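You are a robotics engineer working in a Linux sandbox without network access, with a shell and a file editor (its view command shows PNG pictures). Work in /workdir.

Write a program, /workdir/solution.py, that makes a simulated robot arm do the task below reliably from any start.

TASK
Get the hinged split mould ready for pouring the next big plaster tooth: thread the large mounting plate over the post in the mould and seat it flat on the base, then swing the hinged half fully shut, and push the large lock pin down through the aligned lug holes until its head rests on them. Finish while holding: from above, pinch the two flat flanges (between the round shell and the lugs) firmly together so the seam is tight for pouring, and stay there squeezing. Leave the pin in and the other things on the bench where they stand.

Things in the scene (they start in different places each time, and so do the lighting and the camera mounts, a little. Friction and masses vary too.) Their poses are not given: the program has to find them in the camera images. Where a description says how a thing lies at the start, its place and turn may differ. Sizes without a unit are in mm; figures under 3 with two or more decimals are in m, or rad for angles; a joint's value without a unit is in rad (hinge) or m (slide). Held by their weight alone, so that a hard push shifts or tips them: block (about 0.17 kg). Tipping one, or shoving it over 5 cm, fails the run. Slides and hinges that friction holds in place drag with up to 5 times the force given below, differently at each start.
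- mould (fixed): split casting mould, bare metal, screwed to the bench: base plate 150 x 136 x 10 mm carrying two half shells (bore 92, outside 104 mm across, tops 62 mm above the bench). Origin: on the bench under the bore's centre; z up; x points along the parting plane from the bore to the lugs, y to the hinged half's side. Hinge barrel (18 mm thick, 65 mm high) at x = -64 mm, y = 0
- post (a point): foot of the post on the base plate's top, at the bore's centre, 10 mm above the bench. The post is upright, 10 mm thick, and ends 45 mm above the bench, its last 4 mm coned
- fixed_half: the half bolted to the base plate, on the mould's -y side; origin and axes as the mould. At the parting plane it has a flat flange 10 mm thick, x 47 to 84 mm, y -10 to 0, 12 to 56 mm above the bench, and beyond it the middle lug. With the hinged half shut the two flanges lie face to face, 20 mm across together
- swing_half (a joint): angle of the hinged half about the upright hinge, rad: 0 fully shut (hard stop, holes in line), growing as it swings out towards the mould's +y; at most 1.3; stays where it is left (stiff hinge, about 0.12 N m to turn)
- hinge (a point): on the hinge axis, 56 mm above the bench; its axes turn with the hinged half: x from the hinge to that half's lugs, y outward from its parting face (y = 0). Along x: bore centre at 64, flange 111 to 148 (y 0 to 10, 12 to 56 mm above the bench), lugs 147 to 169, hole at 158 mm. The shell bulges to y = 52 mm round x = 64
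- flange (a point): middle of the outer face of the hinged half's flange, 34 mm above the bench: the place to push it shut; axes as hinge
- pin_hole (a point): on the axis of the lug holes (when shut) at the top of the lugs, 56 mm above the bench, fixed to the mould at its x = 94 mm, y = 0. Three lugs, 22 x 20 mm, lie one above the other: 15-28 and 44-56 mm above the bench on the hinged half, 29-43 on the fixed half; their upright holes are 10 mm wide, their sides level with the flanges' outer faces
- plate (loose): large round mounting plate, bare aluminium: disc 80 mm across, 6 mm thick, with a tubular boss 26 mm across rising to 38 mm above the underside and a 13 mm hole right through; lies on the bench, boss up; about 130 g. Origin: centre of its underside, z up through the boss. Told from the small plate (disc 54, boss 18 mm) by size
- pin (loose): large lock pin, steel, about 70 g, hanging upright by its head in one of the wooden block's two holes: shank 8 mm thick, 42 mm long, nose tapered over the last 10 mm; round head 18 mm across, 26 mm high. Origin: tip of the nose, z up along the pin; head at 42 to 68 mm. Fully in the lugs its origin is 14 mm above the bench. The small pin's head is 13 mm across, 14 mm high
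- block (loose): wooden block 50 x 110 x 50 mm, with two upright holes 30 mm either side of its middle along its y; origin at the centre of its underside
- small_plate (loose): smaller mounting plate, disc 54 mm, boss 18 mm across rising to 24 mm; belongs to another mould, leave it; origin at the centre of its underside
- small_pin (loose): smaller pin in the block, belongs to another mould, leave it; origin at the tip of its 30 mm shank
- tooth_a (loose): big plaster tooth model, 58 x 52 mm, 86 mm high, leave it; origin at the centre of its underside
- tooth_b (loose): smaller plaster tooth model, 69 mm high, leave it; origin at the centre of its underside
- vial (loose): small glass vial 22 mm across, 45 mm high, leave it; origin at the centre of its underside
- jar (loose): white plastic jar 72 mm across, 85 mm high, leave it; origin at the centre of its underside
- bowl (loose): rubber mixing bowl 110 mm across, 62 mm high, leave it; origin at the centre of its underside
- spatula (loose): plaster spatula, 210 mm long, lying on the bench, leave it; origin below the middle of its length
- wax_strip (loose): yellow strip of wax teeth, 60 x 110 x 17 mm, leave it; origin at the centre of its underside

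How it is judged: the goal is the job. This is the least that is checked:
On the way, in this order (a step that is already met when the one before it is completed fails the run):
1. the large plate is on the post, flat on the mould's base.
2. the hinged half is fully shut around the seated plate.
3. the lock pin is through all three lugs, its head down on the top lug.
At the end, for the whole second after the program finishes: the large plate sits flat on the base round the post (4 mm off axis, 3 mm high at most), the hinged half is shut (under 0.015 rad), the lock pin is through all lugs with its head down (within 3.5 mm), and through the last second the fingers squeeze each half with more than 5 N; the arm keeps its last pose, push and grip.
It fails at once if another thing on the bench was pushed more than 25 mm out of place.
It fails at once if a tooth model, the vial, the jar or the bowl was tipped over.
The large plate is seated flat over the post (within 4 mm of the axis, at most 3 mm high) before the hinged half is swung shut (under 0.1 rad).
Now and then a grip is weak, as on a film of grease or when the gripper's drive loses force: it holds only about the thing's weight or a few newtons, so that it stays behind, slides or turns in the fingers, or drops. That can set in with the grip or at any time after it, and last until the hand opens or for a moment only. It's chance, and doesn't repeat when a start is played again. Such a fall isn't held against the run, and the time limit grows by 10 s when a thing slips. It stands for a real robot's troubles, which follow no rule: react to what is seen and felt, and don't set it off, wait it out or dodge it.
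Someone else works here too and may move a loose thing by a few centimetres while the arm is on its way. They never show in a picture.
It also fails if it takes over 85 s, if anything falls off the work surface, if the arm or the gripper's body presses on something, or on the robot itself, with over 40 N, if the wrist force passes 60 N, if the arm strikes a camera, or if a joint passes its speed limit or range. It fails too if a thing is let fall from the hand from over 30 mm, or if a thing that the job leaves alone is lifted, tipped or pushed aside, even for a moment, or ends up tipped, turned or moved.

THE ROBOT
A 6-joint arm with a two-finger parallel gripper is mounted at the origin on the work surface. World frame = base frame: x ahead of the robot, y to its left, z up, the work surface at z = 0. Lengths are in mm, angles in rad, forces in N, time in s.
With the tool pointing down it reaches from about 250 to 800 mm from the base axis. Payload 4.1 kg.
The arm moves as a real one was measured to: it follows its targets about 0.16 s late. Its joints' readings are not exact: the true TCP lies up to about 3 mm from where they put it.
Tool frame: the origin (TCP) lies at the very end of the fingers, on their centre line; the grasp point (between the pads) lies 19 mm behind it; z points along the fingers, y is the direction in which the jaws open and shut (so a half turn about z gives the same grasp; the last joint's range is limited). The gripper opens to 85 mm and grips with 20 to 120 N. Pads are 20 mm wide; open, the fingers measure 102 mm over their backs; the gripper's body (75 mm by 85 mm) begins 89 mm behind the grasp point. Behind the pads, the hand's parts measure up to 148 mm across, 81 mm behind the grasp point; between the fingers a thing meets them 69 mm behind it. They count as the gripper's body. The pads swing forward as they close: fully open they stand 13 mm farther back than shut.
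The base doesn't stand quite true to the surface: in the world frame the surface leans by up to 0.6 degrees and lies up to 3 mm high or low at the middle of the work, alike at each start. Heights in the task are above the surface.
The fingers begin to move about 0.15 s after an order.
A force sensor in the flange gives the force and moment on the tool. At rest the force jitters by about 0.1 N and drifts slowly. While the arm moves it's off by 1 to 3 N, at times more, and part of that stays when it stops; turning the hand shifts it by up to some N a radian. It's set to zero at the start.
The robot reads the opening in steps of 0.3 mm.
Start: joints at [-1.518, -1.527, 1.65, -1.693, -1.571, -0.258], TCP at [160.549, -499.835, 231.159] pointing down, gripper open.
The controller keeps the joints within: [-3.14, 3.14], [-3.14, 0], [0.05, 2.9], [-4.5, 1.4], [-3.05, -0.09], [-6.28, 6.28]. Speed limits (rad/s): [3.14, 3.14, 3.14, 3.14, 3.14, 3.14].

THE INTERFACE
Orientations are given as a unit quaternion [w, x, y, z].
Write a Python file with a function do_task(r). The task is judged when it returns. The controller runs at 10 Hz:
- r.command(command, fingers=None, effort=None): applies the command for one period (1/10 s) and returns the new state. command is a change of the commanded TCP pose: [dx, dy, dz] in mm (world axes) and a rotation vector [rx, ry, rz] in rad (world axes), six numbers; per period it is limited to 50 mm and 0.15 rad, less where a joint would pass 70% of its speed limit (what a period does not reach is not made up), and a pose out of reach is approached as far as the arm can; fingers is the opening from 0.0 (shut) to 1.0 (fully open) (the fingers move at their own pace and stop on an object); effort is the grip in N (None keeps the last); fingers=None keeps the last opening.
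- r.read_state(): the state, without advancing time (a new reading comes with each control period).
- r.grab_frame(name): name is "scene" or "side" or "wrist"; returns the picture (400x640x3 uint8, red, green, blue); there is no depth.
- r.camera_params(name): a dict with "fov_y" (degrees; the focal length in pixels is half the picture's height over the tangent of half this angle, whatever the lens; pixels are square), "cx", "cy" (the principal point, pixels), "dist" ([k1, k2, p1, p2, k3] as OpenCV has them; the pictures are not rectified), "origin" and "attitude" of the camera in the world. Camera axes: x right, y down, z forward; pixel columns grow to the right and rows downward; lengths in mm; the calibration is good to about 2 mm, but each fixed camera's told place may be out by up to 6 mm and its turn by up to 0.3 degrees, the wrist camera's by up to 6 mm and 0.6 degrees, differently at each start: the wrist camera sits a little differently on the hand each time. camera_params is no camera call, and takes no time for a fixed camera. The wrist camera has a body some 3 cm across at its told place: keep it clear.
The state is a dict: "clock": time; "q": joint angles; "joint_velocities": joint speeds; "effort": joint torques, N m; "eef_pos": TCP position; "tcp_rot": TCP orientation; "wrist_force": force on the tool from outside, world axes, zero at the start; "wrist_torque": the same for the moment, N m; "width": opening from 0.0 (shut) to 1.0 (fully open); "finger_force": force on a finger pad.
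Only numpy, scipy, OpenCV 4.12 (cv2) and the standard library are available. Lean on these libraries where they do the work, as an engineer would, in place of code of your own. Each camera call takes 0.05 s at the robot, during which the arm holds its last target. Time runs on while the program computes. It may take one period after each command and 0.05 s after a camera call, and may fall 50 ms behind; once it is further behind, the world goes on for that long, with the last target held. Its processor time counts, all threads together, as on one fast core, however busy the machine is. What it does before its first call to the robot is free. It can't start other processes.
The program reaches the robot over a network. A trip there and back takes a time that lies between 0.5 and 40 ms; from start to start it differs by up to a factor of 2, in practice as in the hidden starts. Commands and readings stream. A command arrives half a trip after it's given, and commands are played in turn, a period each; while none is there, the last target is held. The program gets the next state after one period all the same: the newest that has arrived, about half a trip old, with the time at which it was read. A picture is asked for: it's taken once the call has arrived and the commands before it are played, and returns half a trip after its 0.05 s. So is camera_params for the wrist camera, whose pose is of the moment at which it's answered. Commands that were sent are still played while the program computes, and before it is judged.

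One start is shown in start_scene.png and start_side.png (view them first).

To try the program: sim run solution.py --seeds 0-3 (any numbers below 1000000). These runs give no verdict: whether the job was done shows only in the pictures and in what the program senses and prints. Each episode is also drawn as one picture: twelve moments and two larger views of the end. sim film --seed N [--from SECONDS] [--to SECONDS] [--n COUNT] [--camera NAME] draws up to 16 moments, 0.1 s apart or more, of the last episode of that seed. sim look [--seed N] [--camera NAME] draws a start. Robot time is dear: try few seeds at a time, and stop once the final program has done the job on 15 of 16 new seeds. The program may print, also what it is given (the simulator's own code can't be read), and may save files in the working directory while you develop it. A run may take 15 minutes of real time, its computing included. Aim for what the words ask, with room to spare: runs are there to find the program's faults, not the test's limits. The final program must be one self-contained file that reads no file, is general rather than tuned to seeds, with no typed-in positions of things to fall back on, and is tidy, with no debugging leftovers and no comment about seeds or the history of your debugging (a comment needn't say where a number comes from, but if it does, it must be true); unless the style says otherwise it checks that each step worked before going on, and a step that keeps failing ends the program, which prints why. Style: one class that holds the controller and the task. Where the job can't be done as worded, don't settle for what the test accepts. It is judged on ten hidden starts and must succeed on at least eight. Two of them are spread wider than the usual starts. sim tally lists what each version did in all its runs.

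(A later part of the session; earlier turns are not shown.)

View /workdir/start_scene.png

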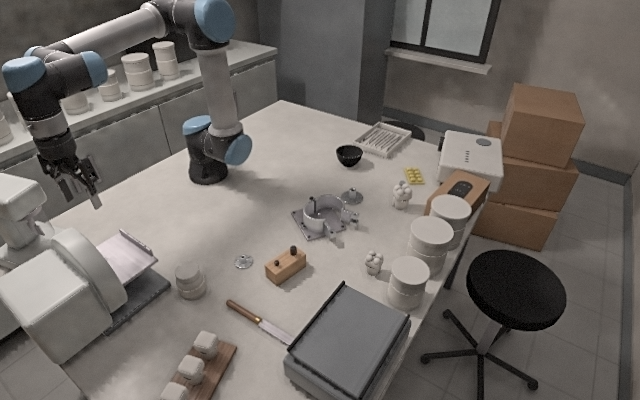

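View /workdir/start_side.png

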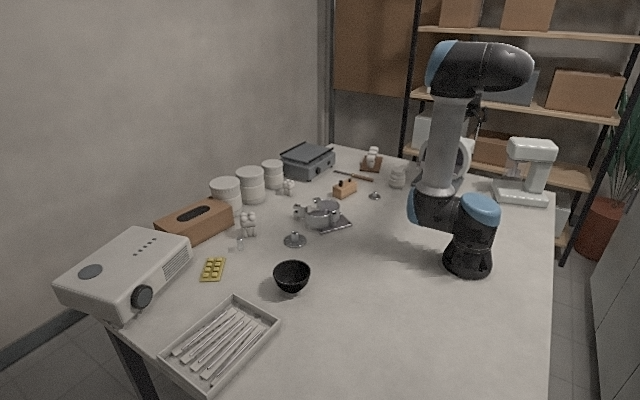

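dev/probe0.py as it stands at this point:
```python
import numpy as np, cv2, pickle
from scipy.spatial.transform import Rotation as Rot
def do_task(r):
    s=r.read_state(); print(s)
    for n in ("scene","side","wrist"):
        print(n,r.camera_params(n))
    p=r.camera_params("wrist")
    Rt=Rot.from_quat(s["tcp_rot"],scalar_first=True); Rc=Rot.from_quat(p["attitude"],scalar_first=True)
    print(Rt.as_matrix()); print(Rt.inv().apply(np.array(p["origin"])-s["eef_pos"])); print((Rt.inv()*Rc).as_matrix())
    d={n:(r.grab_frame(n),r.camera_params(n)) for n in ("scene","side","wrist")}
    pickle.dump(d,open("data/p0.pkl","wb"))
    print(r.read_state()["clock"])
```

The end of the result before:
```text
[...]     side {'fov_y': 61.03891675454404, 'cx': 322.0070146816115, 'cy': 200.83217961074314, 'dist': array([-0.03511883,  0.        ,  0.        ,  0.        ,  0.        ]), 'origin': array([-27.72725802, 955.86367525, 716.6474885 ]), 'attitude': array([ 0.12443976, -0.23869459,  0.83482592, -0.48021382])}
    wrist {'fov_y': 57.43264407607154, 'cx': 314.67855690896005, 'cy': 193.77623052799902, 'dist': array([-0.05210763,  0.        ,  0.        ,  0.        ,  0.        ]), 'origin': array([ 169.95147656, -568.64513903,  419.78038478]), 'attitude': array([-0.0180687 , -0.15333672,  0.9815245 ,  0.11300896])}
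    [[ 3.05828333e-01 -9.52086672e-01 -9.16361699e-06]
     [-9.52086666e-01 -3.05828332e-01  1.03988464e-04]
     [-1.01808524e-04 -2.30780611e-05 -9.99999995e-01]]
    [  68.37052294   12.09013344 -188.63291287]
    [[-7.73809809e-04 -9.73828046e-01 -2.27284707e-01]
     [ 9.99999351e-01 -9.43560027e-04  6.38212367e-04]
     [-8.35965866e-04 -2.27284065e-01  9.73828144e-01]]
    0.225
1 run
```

```bash
cd /workdir; cat > dev/common.py <<'E'
import numpy as np, cv2, pickle
from scipy.spatial.transform import Rotation as Rot
def proj(p,X):
    R=Rot.from_quat(p["attitude"],scalar_first=True).as_matrix()
    c=(X-p["origin"])@R
    f=200/np.tan(np.radians(p["fov_y"])/2)
    x=c[...,:2]/c[...,2:]
    r2=(x**2).sum(-1,keepdims=True)
    return x*(1+p["dist"][0]*r2)*f+[p["cx"],p["cy"]]
def ortho(im,p,x0,x1,y0,y1,res,z=0):
    # image up = +x, left = +y
    xs=np.arange(x1,x0,-res); ys=np.arange(y1,y0,-res)
    X,Y=np.meshgrid(xs,ys,indexing='ij')
    uv=proj(p,np.stack([X,Y,np.full_like(X,z)],-1)).astype(np.float32)
    return cv2.remap(im,uv[...,0],uv[...,1],cv2.INTER_CUBIC)
E
python3 - <<'E'
import sys; sys.path.insert(0,'dev')
from common import *
d=pickle.load(open('data/p0.pkl','rb'))
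o=[]
for n in ('scene','side'):
    a=ortho(d[n][0],d[n][1],100,1000,-600,600,1.5)[...,::-1].copy()
    for x in range(100,1001,100):
        cv2.line(a,(0,int((1000-x)/1.5)),(800,int((1000-x)/1.5)),(0,255,0),1); cv2.putText(a,str(x),(0,int((1000-x)/1.5)),0,0.4,(0,255,255))
    for y in range(-600,601,100):
        cv2.line(a,(int((600-y)/1.5),0),(int((600-y)/1.5),600),(0,255,0),1); cv2.putText(a,str(y),(int((600-y)/1.5),12),0,0.4,(0,255,255))
    o.append(a)
cv2.imwrite('m.png',np.hstack(o))
def fk(q):
    d=[162.5,0,0,133.3,99.7,99.6];a=[0,-425,-392.2,0,0,0];al=[np.pi/2,0,0,np.pi/2,-np.pi/2,0]
    T=np.diag([-1.,-1,1,1])
    for i in range(6):
        c,s=np.cos(q[i]),np.sin(q[i]);ca,sa=np.cos(al[i]),np.sin(al[i])
        T=T@np.array([[c,-s*ca,s*sa,a[i]*c],[s,c*ca,-c*sa,a[i]*s],[0,sa,ca,d[i]],[0,0,0,1]])
    return T
print(fk([-1.518096, -1.527096,  1.649604, -1.6932  , -1.5708  , -0.258108]).round(3))
E
```

View /workdir/m.png

```text
[[-9.52000e-01 -3.06000e-01 -0.00000e+00  1.59848e+02]
 [-3.06000e-01  9.52000e-01  0.00000e+00 -4.99791e+02]
 [-0.00000e+00  0.00000e+00 -1.00000e+00  4.39556e+02]
 [ 0.00000e+00  0.00000e+00  0.00000e+00  1.00000e+00]]
```

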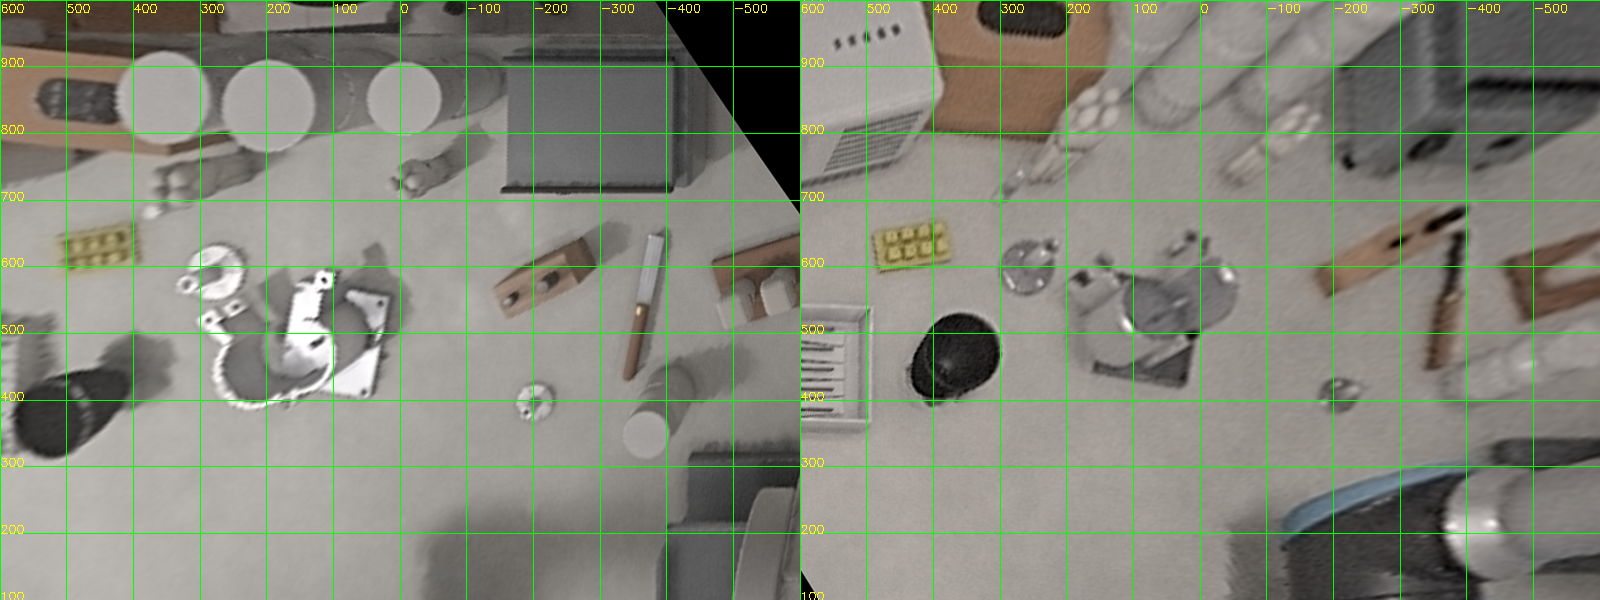

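```bash
cd /workdir; cat > dev/probe1.py <<'E'
import numpy as np, cv2, pickle, time
from scipy.spatial.transform import Rotation as Rot
def down(yaw): # tool x at heading yaw
    return Rot.from_euler('z',yaw)*Rot.from_euler('x',np.pi)
def do_task(r):
    s=r.read_state()
    P=np.array(s["eef_pos"]); R=Rot.from_quat(s["tcp_rot"],scalar_first=True)
    log=[];shots=[]
    def step(p,Rn,**k):
        nonlocal P,R
        s=r.command(np.r_[p-P,(Rn*R.inv()).as_rotvec()],**k); P,R=p,Rn
        log.append((s,P.copy(),R.as_quat())); return s
    def move(p,yaw,v=350,w=1.2,**k):
        p=np.array(p,float);p0,R0=P.copy(),R; rv=(down(yaw)*R0.inv()).as_rotvec()
        n=int(np.ceil(max(np.linalg.norm(p-p0)/v,np.linalg.norm(rv)/w)*1.5*10))+2
        for i in range(1,n+1):
            u=i/n;u=u*u*(3-2*u); step(p0+(p-p0)*u,Rot.from_rotvec(rv*u)*R0,**k)
        for i in range(5): step(P,R)
    def shot(tag):
        im=r.grab_frame("wrist"); p=r.camera_params("wrist"); s=step(P,R)
        shots.append((tag,im,p,s)); print(tag,s["clock"],(s["eef_pos"]-P).round(2),s["wrist_force"].round(1))
    fixed={n:(r.grab_frame(n),r.camera_params(n)) for n in ("scene","side")}
    move([300,-400,320],-1.0)
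    move([430,-200,320],0);shot("hi_r")
    move([430,150,320],0);shot("hi_l")
    move([480,90,180],0);shot("m180")
    move([480,90,110],0);shot("m110")
    move([520,90,110],np.pi/2);shot("m110_90")
    move([580,110,110],np.pi*0.99);shot("m110_180")
    move([520,90,110],np.pi/2);
    move([560,270,110],0);shot("p110")
    move([590,270,60],0);shot("p60")
    move([560,270,160],0)
    move([560,-230,160],0);shot("b160")
    move([570,-230,110],0);shot("b110")
    move([570,-230,110],0,fingers=0.0);move(P,0);shot("b110shut")
    move([380,-200,110],0,fingers=0.5);shot("sp110")
    pickle.dump((fixed,shots,log),open("data/p1.pkl","wb"))
E
sim run dev/probe1.py --seeds 0
python3 - <<'E'
import pickle,cv2,numpy as np
f,sh,log=pickle.load(open('data/p1.pkl','rb'))
ims=[s[1][...,::-1] for s in sh]
while len(ims)%2: ims.append(ims[0]*0)
cv2.imwrite('m.png',np.vstack([np.hstack(ims[i:i+2]) for i in range(0,6,2)]))
cv2.imwrite('m2.png',np.vstack([np.hstack(ims[i:i+2]) for i in range(6,len(ims),2)]))
E
```

View /workdir/m.png

View /workdir/m2.png

```text
seed 0: ran (31.75 s)
  peaks (forces smoothed over 0.04 s; joint_speed as a share of its limit): {'wrist_N': 0.97, 'joint_speed': 0.4}
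  printed:
    hi_r 3.9 [-0.  0.  0.] [-9.1 -3.9 -0.6]
    hi_l 6.275 [-0. -0.  0.] [-7.8 -3.7 -0.4]
    m180 7.8583 [-0.   -0.    0.01] [-7.6 -3.5 -0.3]
    m110 9.1417 [-0.   -0.    0.01] [-8.3 -3.3  0.3]
    m110_90 12.0167 [-0. -0. -0.] [ -5.4 -13.1  -0.7]
    m110_180 14.8917 [-0. -0. -0.] [  4.  -11.2   0.1]
    p110 20.4667 [-0.   -0.01  0.  ] [-8.2 -3.7 -0. ]
    p60 21.6417 [-0.   -0.    0.01] [-8.6 -2.8  0.5]
    b160 25.9167 [0.   0.   0.01] [-7.9 -3.   0.3]
    b110 27.0917 [-0.   -0.    0.01] [-8.4 -4.1 -0.2]
    b110shut 28.6667 [-0.   -0.01  0.  ] [-8.2 -4.  -0.6]
    sp110 30.4417 [0. 0. 0.] [-7.3 -3.6  0.3]
seed 0 drawn, picture: /workdir/pics/film_2_0.png
1 run
```

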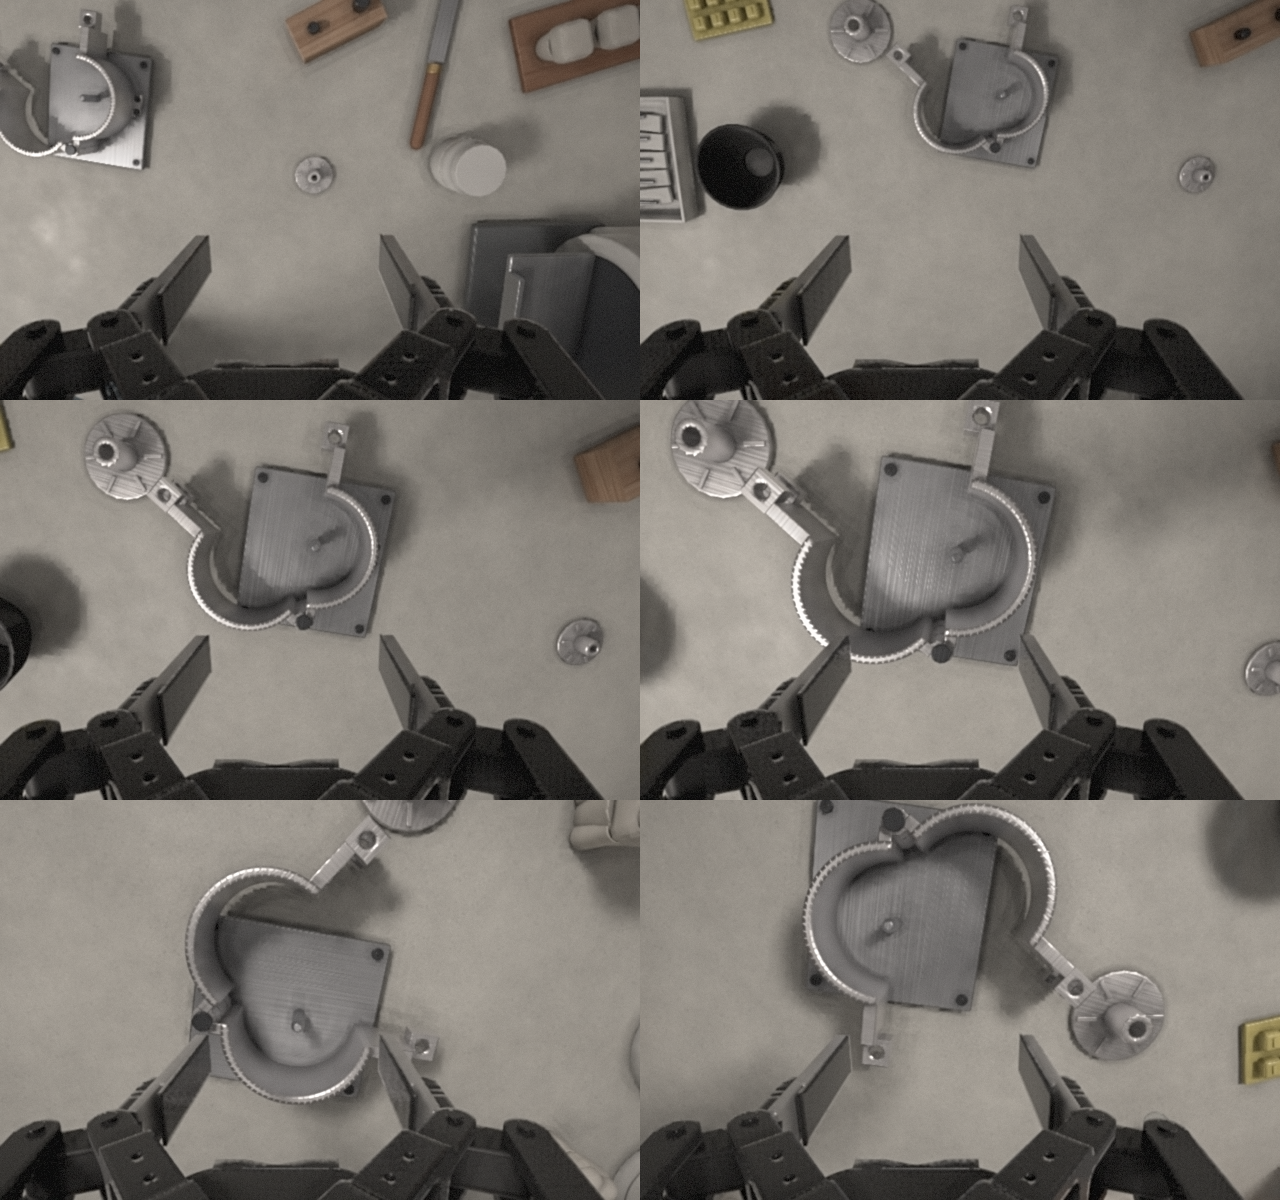

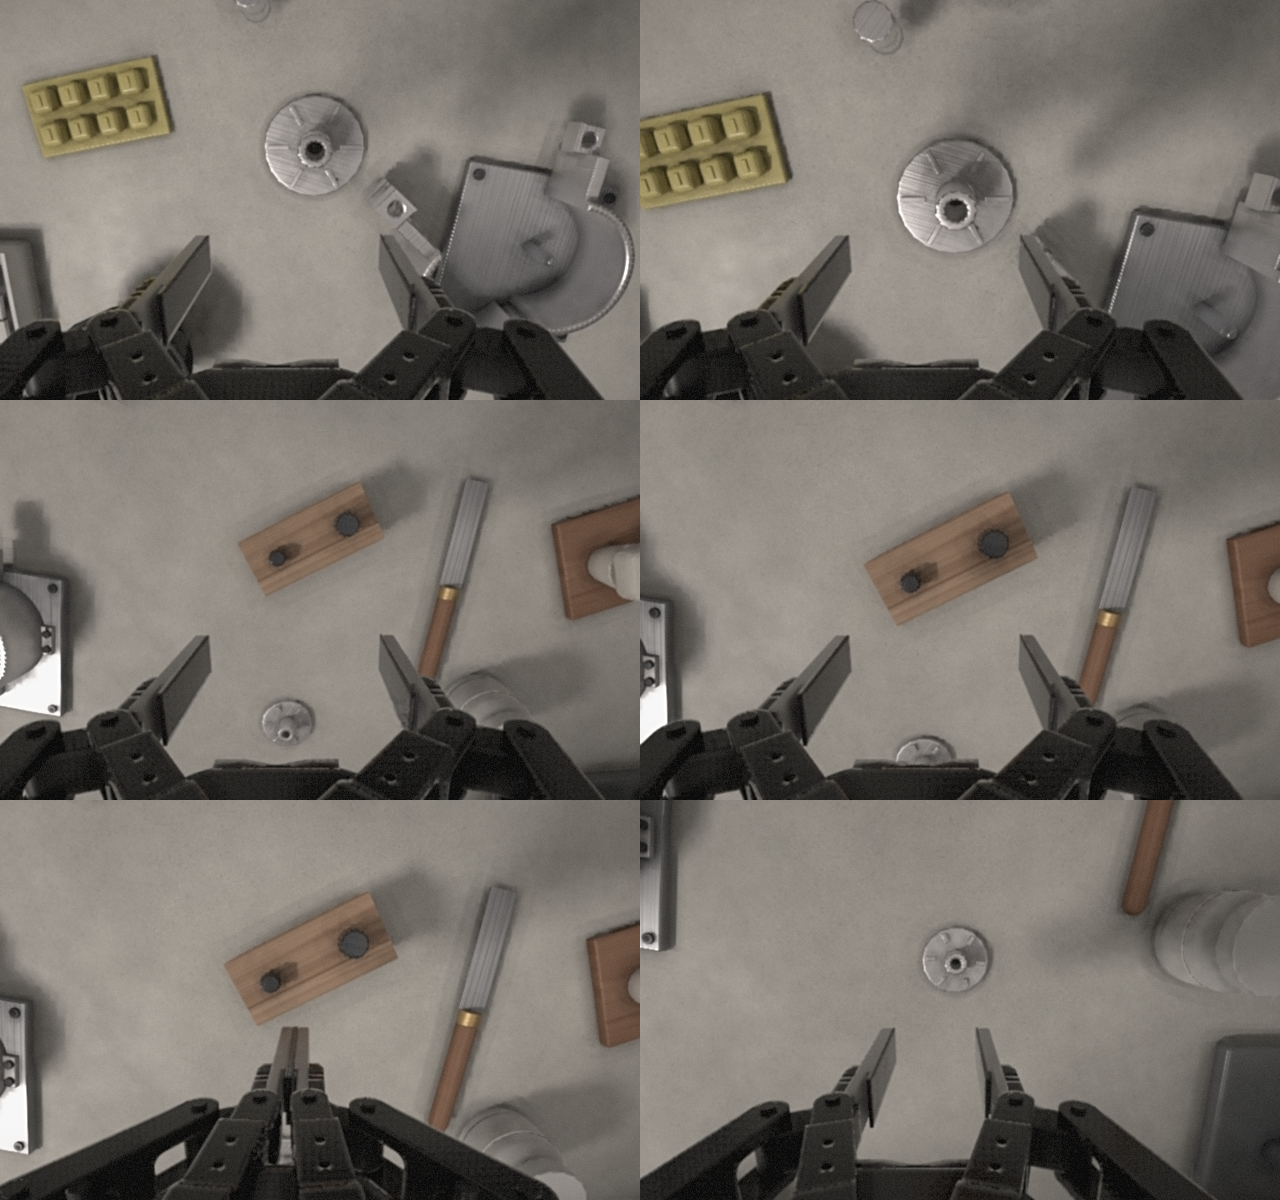

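```bash
cd /workdir; python3 - <<'E'
import pickle,cv2,numpy as np
f,sh,log=pickle.load(open('data/p1.pkl','rb'))
d={s[0]:s[1][...,::-1] for s in sh}
a=cv2.resize(d['m110'][0:280,20:440],None,fx=3.5,fy=3.5,interpolation=cv2.INTER_CUBIC)
cv2.imwrite('m.png',a)
b=cv2.resize(d['p60'][100:400,170:640],None,fx=3,fy=3,interpolation=cv2.INTER_CUBIC)
cv2.imwrite('m2.png',b)
for s,P,q in log[:22]: print(round(s['clock'],3),P.round(1),s['eef_pos'].round(1),s['wrist_force'].round(1))
from scipy.spatial.transform import Rotation as Rot
for tag,im,p,s in sh:
    Rt=Rot.from_quat(s["tcp_rot"],scalar_first=True); Rc=Rot.from_quat(p["attitude"],scalar_first=True)
    print(tag,Rt.inv().apply(np.array(p["origin"])-s["eef_pos"]).round(2),(Rt.inv()*Rc).as_rotvec().round(4),s['width'],s['finger_force'])
E
for s in 4 5 6 7 8 9 10 11 12 13 14 15; do sim look --seed $s >/dev/null; done; python3 -c "
import cv2,numpy as np
ims=[cv2.resize(cv2.imread(f'pics/look_{i}.png')[110:340,150:470],None,fx=1.5,fy=1.5) for i in range(6,18)]
cv2.imwrite('m3.png',np.vstack([np.hstack(ims[i:i+3]) for i in range(0,12,3)]))"; ls pics
```

View /workdir/m.png

View /workdir/m2.png

View /workdir/m3.png

```text
0.225 [ 163.8 -497.5  233.2] [ 160.8 -499.6  231.3] [-0.4 -0.3 -0.6]
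0.325 [ 172.7 -491.1  238.9] [ 162.9 -498.1  232.6] [-1.3 -1.2 -0.1]
0.425 [ 186.  -481.6  247.4] [ 169.2 -493.7  236.5] [-2.2 -0.7 -0.2]
0.525 [ 202.5 -469.8  257.9] [ 179.9 -486.2  243.3] [-1.6 -0.3 -2.4]
0.625 [ 220.8 -456.7  269.5] [ 194.3 -476.1  252.5] [-2.4 -0.1 -1.1]
0.725 [ 239.8 -443.1  281.6] [ 211.2 -464.1  263.3] [-2.4 -1.3 -0.9]
0.825 [ 258.1 -430.   293.3] [ 229.5 -451.2  274.9] [-2.6 -0.4 -0. ]
0.925 [ 274.5 -418.2  303.8] [ 247.8 -438.1  286.6] [-1.5 -0.4 -1.8]
1.025 [ 287.8 -408.7  312.3] [ 264.9 -425.9  297.5] [ 0.8  1.4 -0.2]
1.125 [ 296.8 -402.3  317.9] [ 279.5 -415.2  306.9] [-1.7  1.2 -0.2]
1.225 [ 300. -400.  320.] [ 290.4 -407.2  313.9] [-1.   0.2 -0.1]
1.325 [ 300. -400.  320.] [ 296.7 -402.6  317.9] [-2.8  0.6 -0.1]
1.425 [ 300. -400.  320.] [ 299.1 -400.8  319.4] [-2.2  0.9 -1.2]
1.525 [ 300. -400.  320.] [ 299.7 -400.2  319.8] [-2.5  0.5 -0.4]
1.625 [ 300. -400.  320.] [ 299.9 -400.1  320. ] [-2.3  0.4 -0.3]
1.725 [ 300. -400.  320.] [ 300. -400.  320.] [-2.3  0.6 -0.9]
1.825 [ 301.7 -397.5  320. ] [ 300.1 -399.8  320. ] [-2.1  0.2 -0.5]
1.925 [ 306.3 -390.3  320. ] [ 301.2 -398.1  320. ] [-1.4  0.  -0.9]
2.025 [ 313.5 -379.2  320. ] [ 304.5 -393.1  319.9] [-2.5  0.2 -1.3]
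2.125 [ 322.8 -364.9  320. ] [ 310.3 -384.3  319.9] [-4.4 -0.3 -0.8]
2.225 [ 333.7 -348.1  320. ] [ 318.4 -372.1  320. ] [-5.  -1.1  0.1]
2.325 [ 345.8 -329.6  320. ] [ 328.3 -357.   320. ] [-3.9  0.2  0.1]
hi_r [  68.37   12.1  -188.63] [-0.1806 -0.1795  1.5642] 0.9984074941451989 0.0
hi_l [  68.37   12.09 -188.63] [-0.1806 -0.1795  1.5641] 0.9984074941451989 0.0
m180 [  68.37   12.08 -188.63] [-0.1806 -0.1795  1.5641] 0.9984074941451989 0.0
m110 [  68.37   12.09 -188.64] [-0.1806 -0.1795  1.5641] 0.9984074941451989 0.0
m110_90 [  68.37   12.09 -188.63] [-0.1806 -0.1795  1.5642] 0.9984074941451989 0.0
m110_180 [  68.37   12.09 -188.63] [-0.1806 -0.1795  1.5642] 0.9984074941451989 0.0
p110 [  68.37   12.08 -188.63] [-0.1806 -0.1794  1.5641] 0.9984074941451989 0.0
p60 [  68.36   12.09 -188.63] [-0.1806 -0.1795  1.5641] 0.9984074941451989 0.0
b160 [  68.37   12.09 -188.62] [-0.1806 -0.1795  1.5641] 0.9984074941451989 0.0
b110 [  68.37   12.09 -188.63] [-0.1806 -0.1795  1.5641] 0.9984074941451989 0.0
b110shut [  68.37   12.08 -188.63] [-0.1806 -0.1795  1.5641] 0.0 0.0
sp110 [  68.38   12.09 -188.63] [-0.1806 -0.1794  1.5641] 0.49920374707259946 0.0
film_2_0.png
look_1.png
look_10.png
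look_11.png
look_12.png
look_13.png
look_14.png
look_15.png
look_16.png
look_17.png
look_2.png
look_3.png
look_4.png
look_5.png
look_6.png
look_7.png
look_8.png
look_9.png
```

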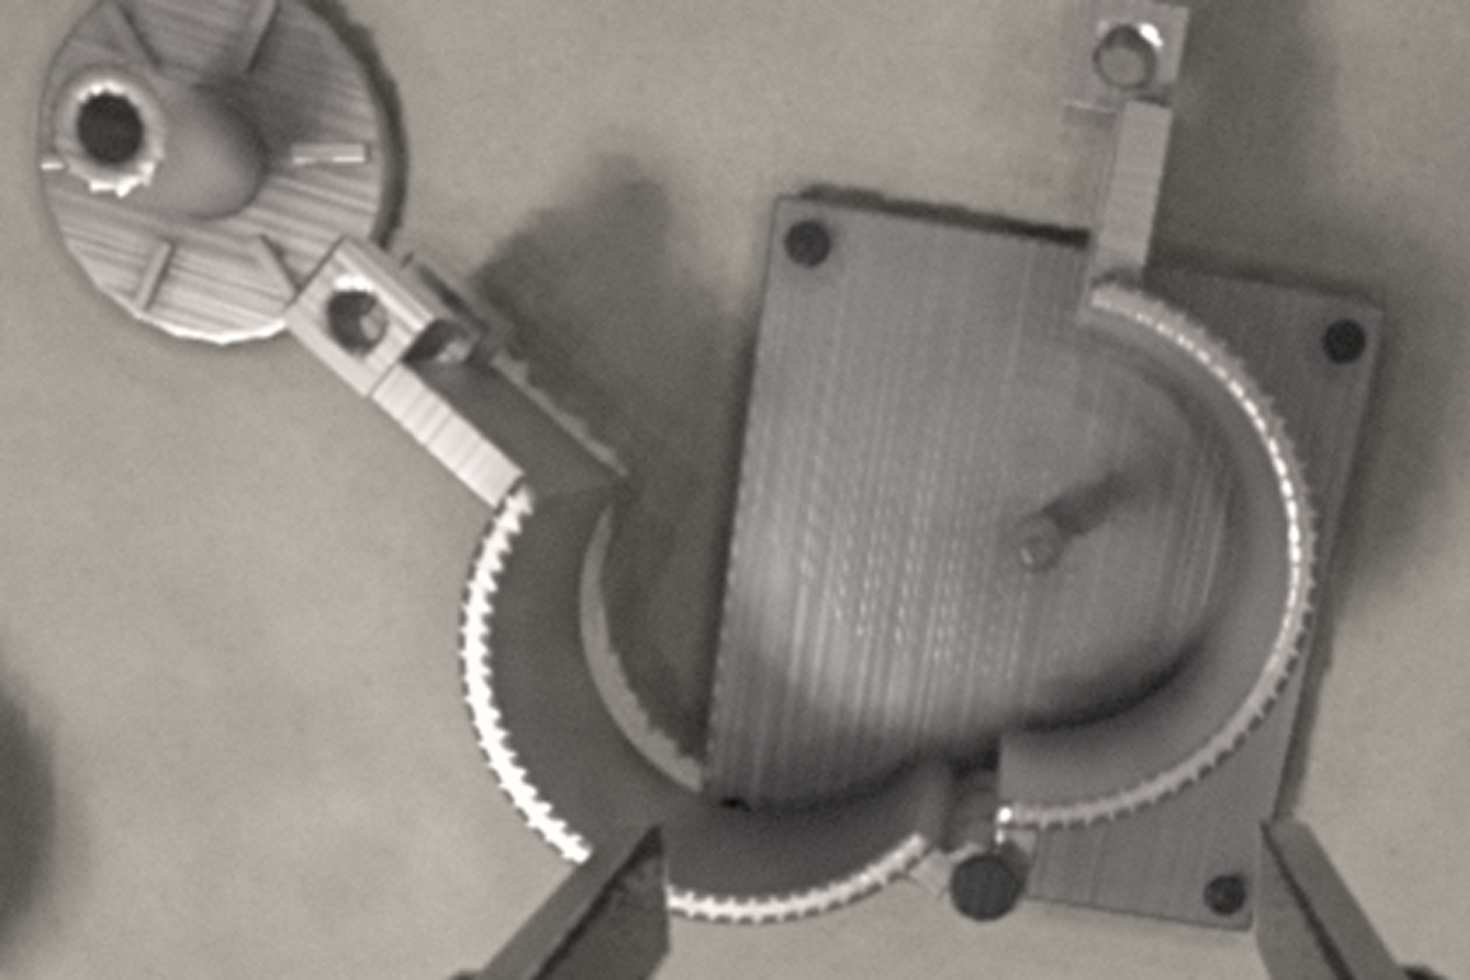

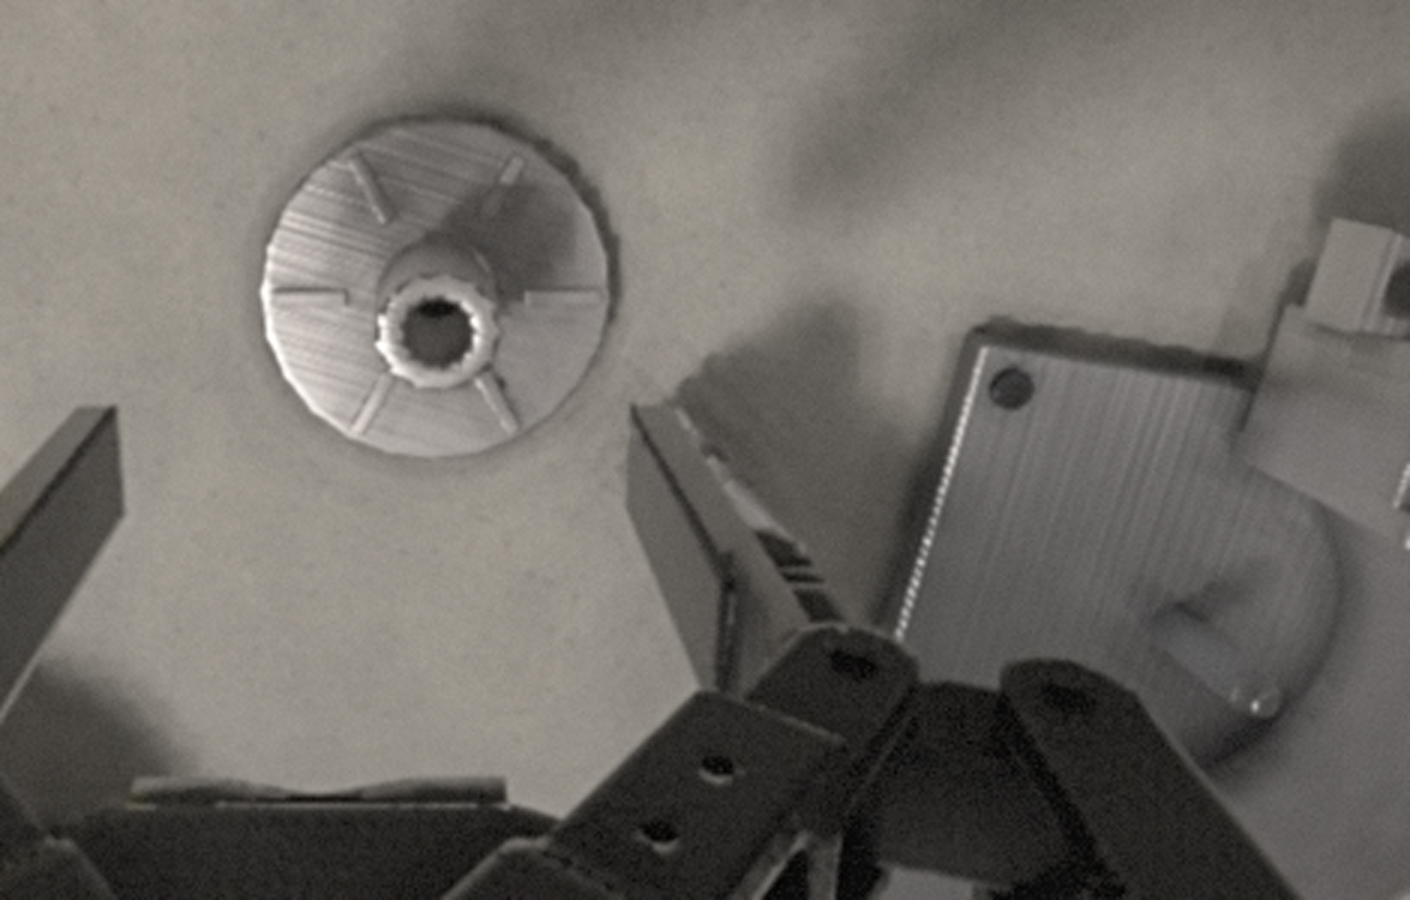

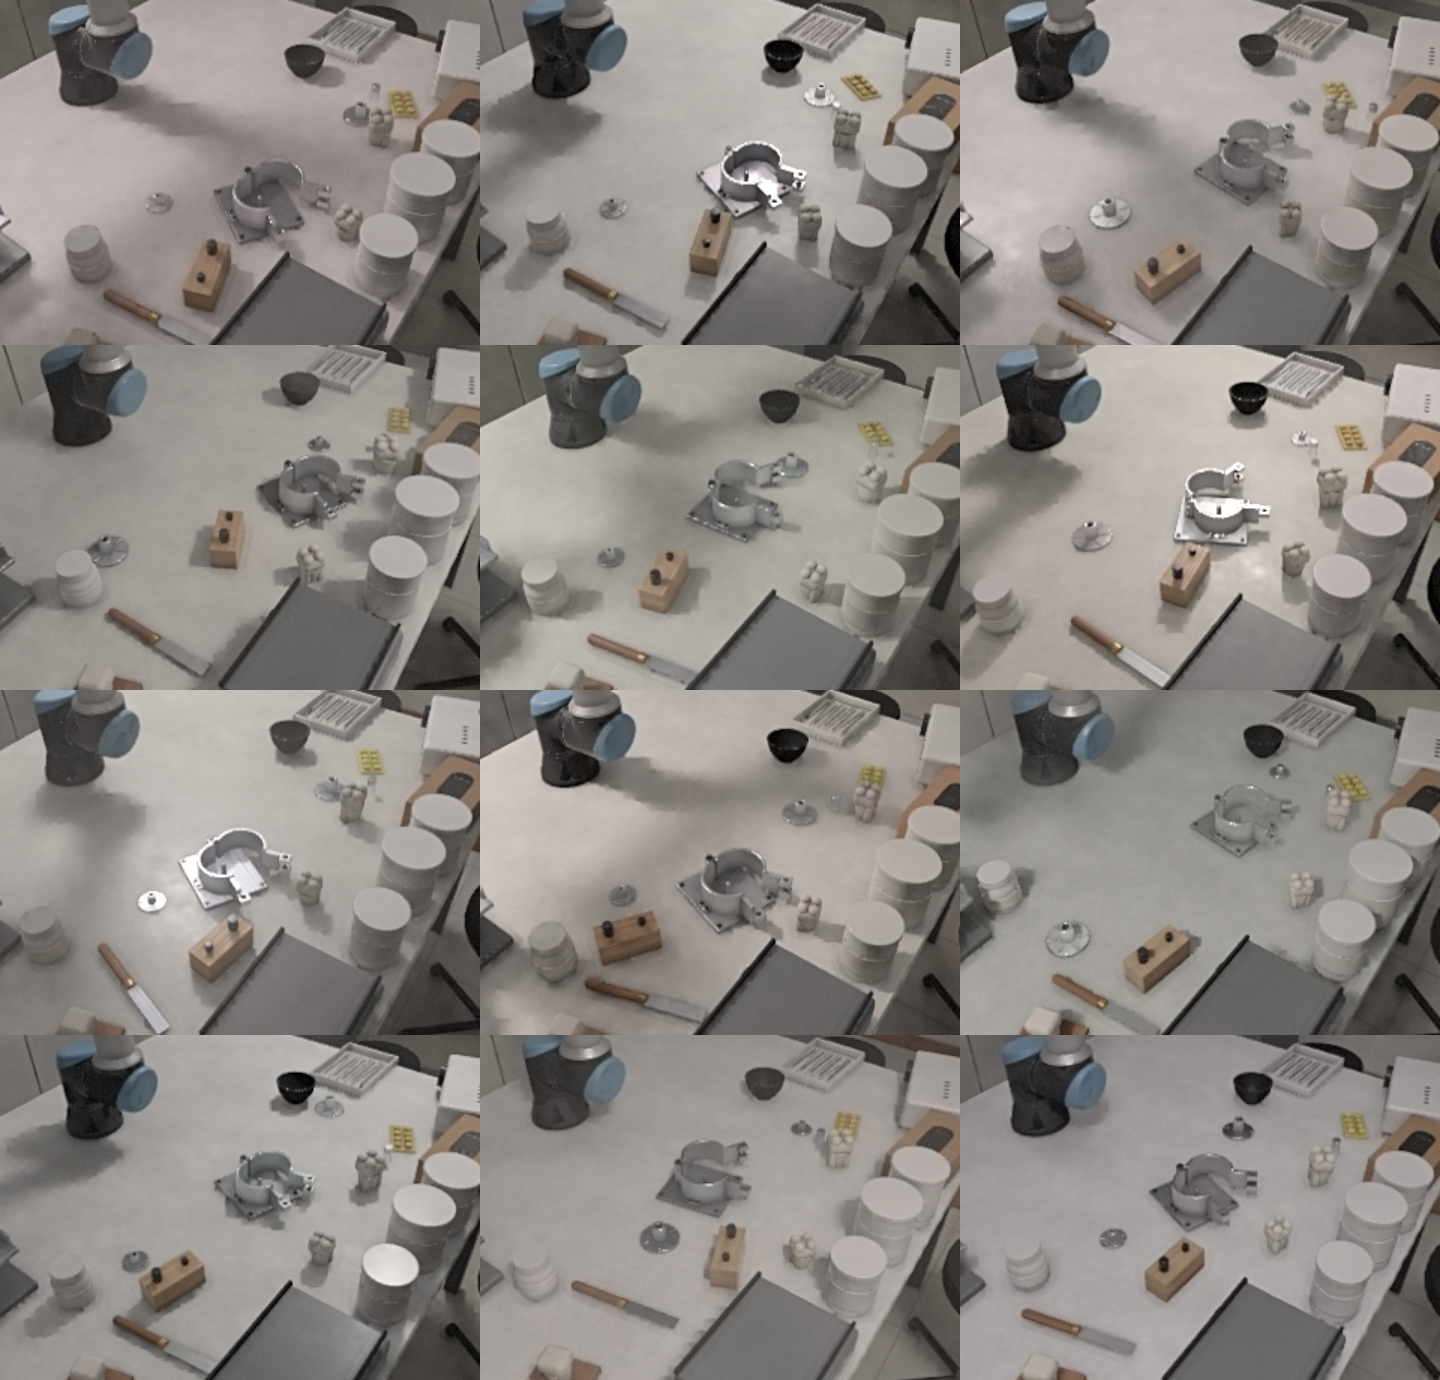

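```bash
cd /workdir; python3 - <<'E'
s=open('dev/probe1.py').read()
i=s.index('    move([300,-400,320]')
s=s[:i]+'''    move([520,-200,400],0,fingers=0.0);shot("hi_r")
    move([520,200,400],0);shot("hi_l")
    move([530,60,170],0,fingers=1.0);shot("m0")
    move([530,60,170],1.5,w=1.6);shot("m90")
    import os
    k=len([f for f in os.listdir("data") if f.startswith("s_")])
    pickle.dump((fixed,shots,log),open("data/s_%d_%d.pkl"%(k,int(fixed["scene"][1]["origin"][0]*100)),"wb"))
'''
s=s.replace('; print(tag,s["clock"],(s["eef_pos"]-P).round(2),s["wrist_force"].round(1))','')
open('dev/probe2.py','w').write(s)
E
time sim run dev/probe2.py --seeds 7-12; ls data
python3 - <<'E'
import pickle,cv2,numpy as np,glob
rows=[]
for fn in sorted(glob.glob('data/s_*')):
    f,sh,log=pickle.load(open(fn,'rb'))
    rows.append(np.hstack([s[1][:320,:,::-1] for s in sh[:3]]))
cv2.imwrite('m.png',np.vstack(rows[:3]));cv2.imwrite('m2.png',np.vstack(rows[3:]))
E
```

View /workdir/m.png

View /workdir/m2.png

```text
seed 7: ran (11.63 s)
  peaks (forces smoothed over 0.04 s; joint_speed as a share of its limit): {'wrist_N': 0.82, 'joint_speed': 0.41}
seed 8: ran (11.6 s)
  peaks (forces smoothed over 0.04 s; joint_speed as a share of its limit): {'wrist_N': 0.82, 'joint_speed': 0.41}
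seed 9: ran (11.61 s)
  peaks (forces smoothed over 0.04 s; joint_speed as a share of its limit): {'wrist_N': 0.82, 'joint_speed': 0.41}
seed 10: ran (11.63 s)
  peaks (forces smoothed over 0.04 s; joint_speed as a share of its limit): {'wrist_N': 0.82, 'joint_speed': 0.41}
seed 11: ran (11.62 s)
  peaks (forces smoothed over 0.04 s; joint_speed as a share of its limit): {'wrist_N': 0.82, 'joint_speed': 0.41}
seed 12: ran (11.64 s)
  peaks (forces smoothed over 0.04 s; joint_speed as a share of its limit): {'wrist_N': 0.82, 'joint_speed': 0.41}
seed 7 drawn, picture: /workdir/pics/film_8_7.png
seed 8 drawn, picture: /workdir/pics/film_8_8.png
seed 9 drawn, picture: /workdir/pics/film_8_9.png
seed 10 drawn, picture: /workdir/pics/film_8_10.png
seed 11 drawn, picture: /workdir/pics/film_8_11.png
seed 12 drawn, picture: /workdir/pics/film_8_12.png
6 run
p0.pkl
p1.pkl
s_0_106938.pkl
s_1_104372.pkl
s_2_103944.pkl
s_3_103032.pkl
s_4_104289.pkl
s_5_103102.pkl

real	1m3.273s
user	0m0.050s
sys	0m0.013s
```

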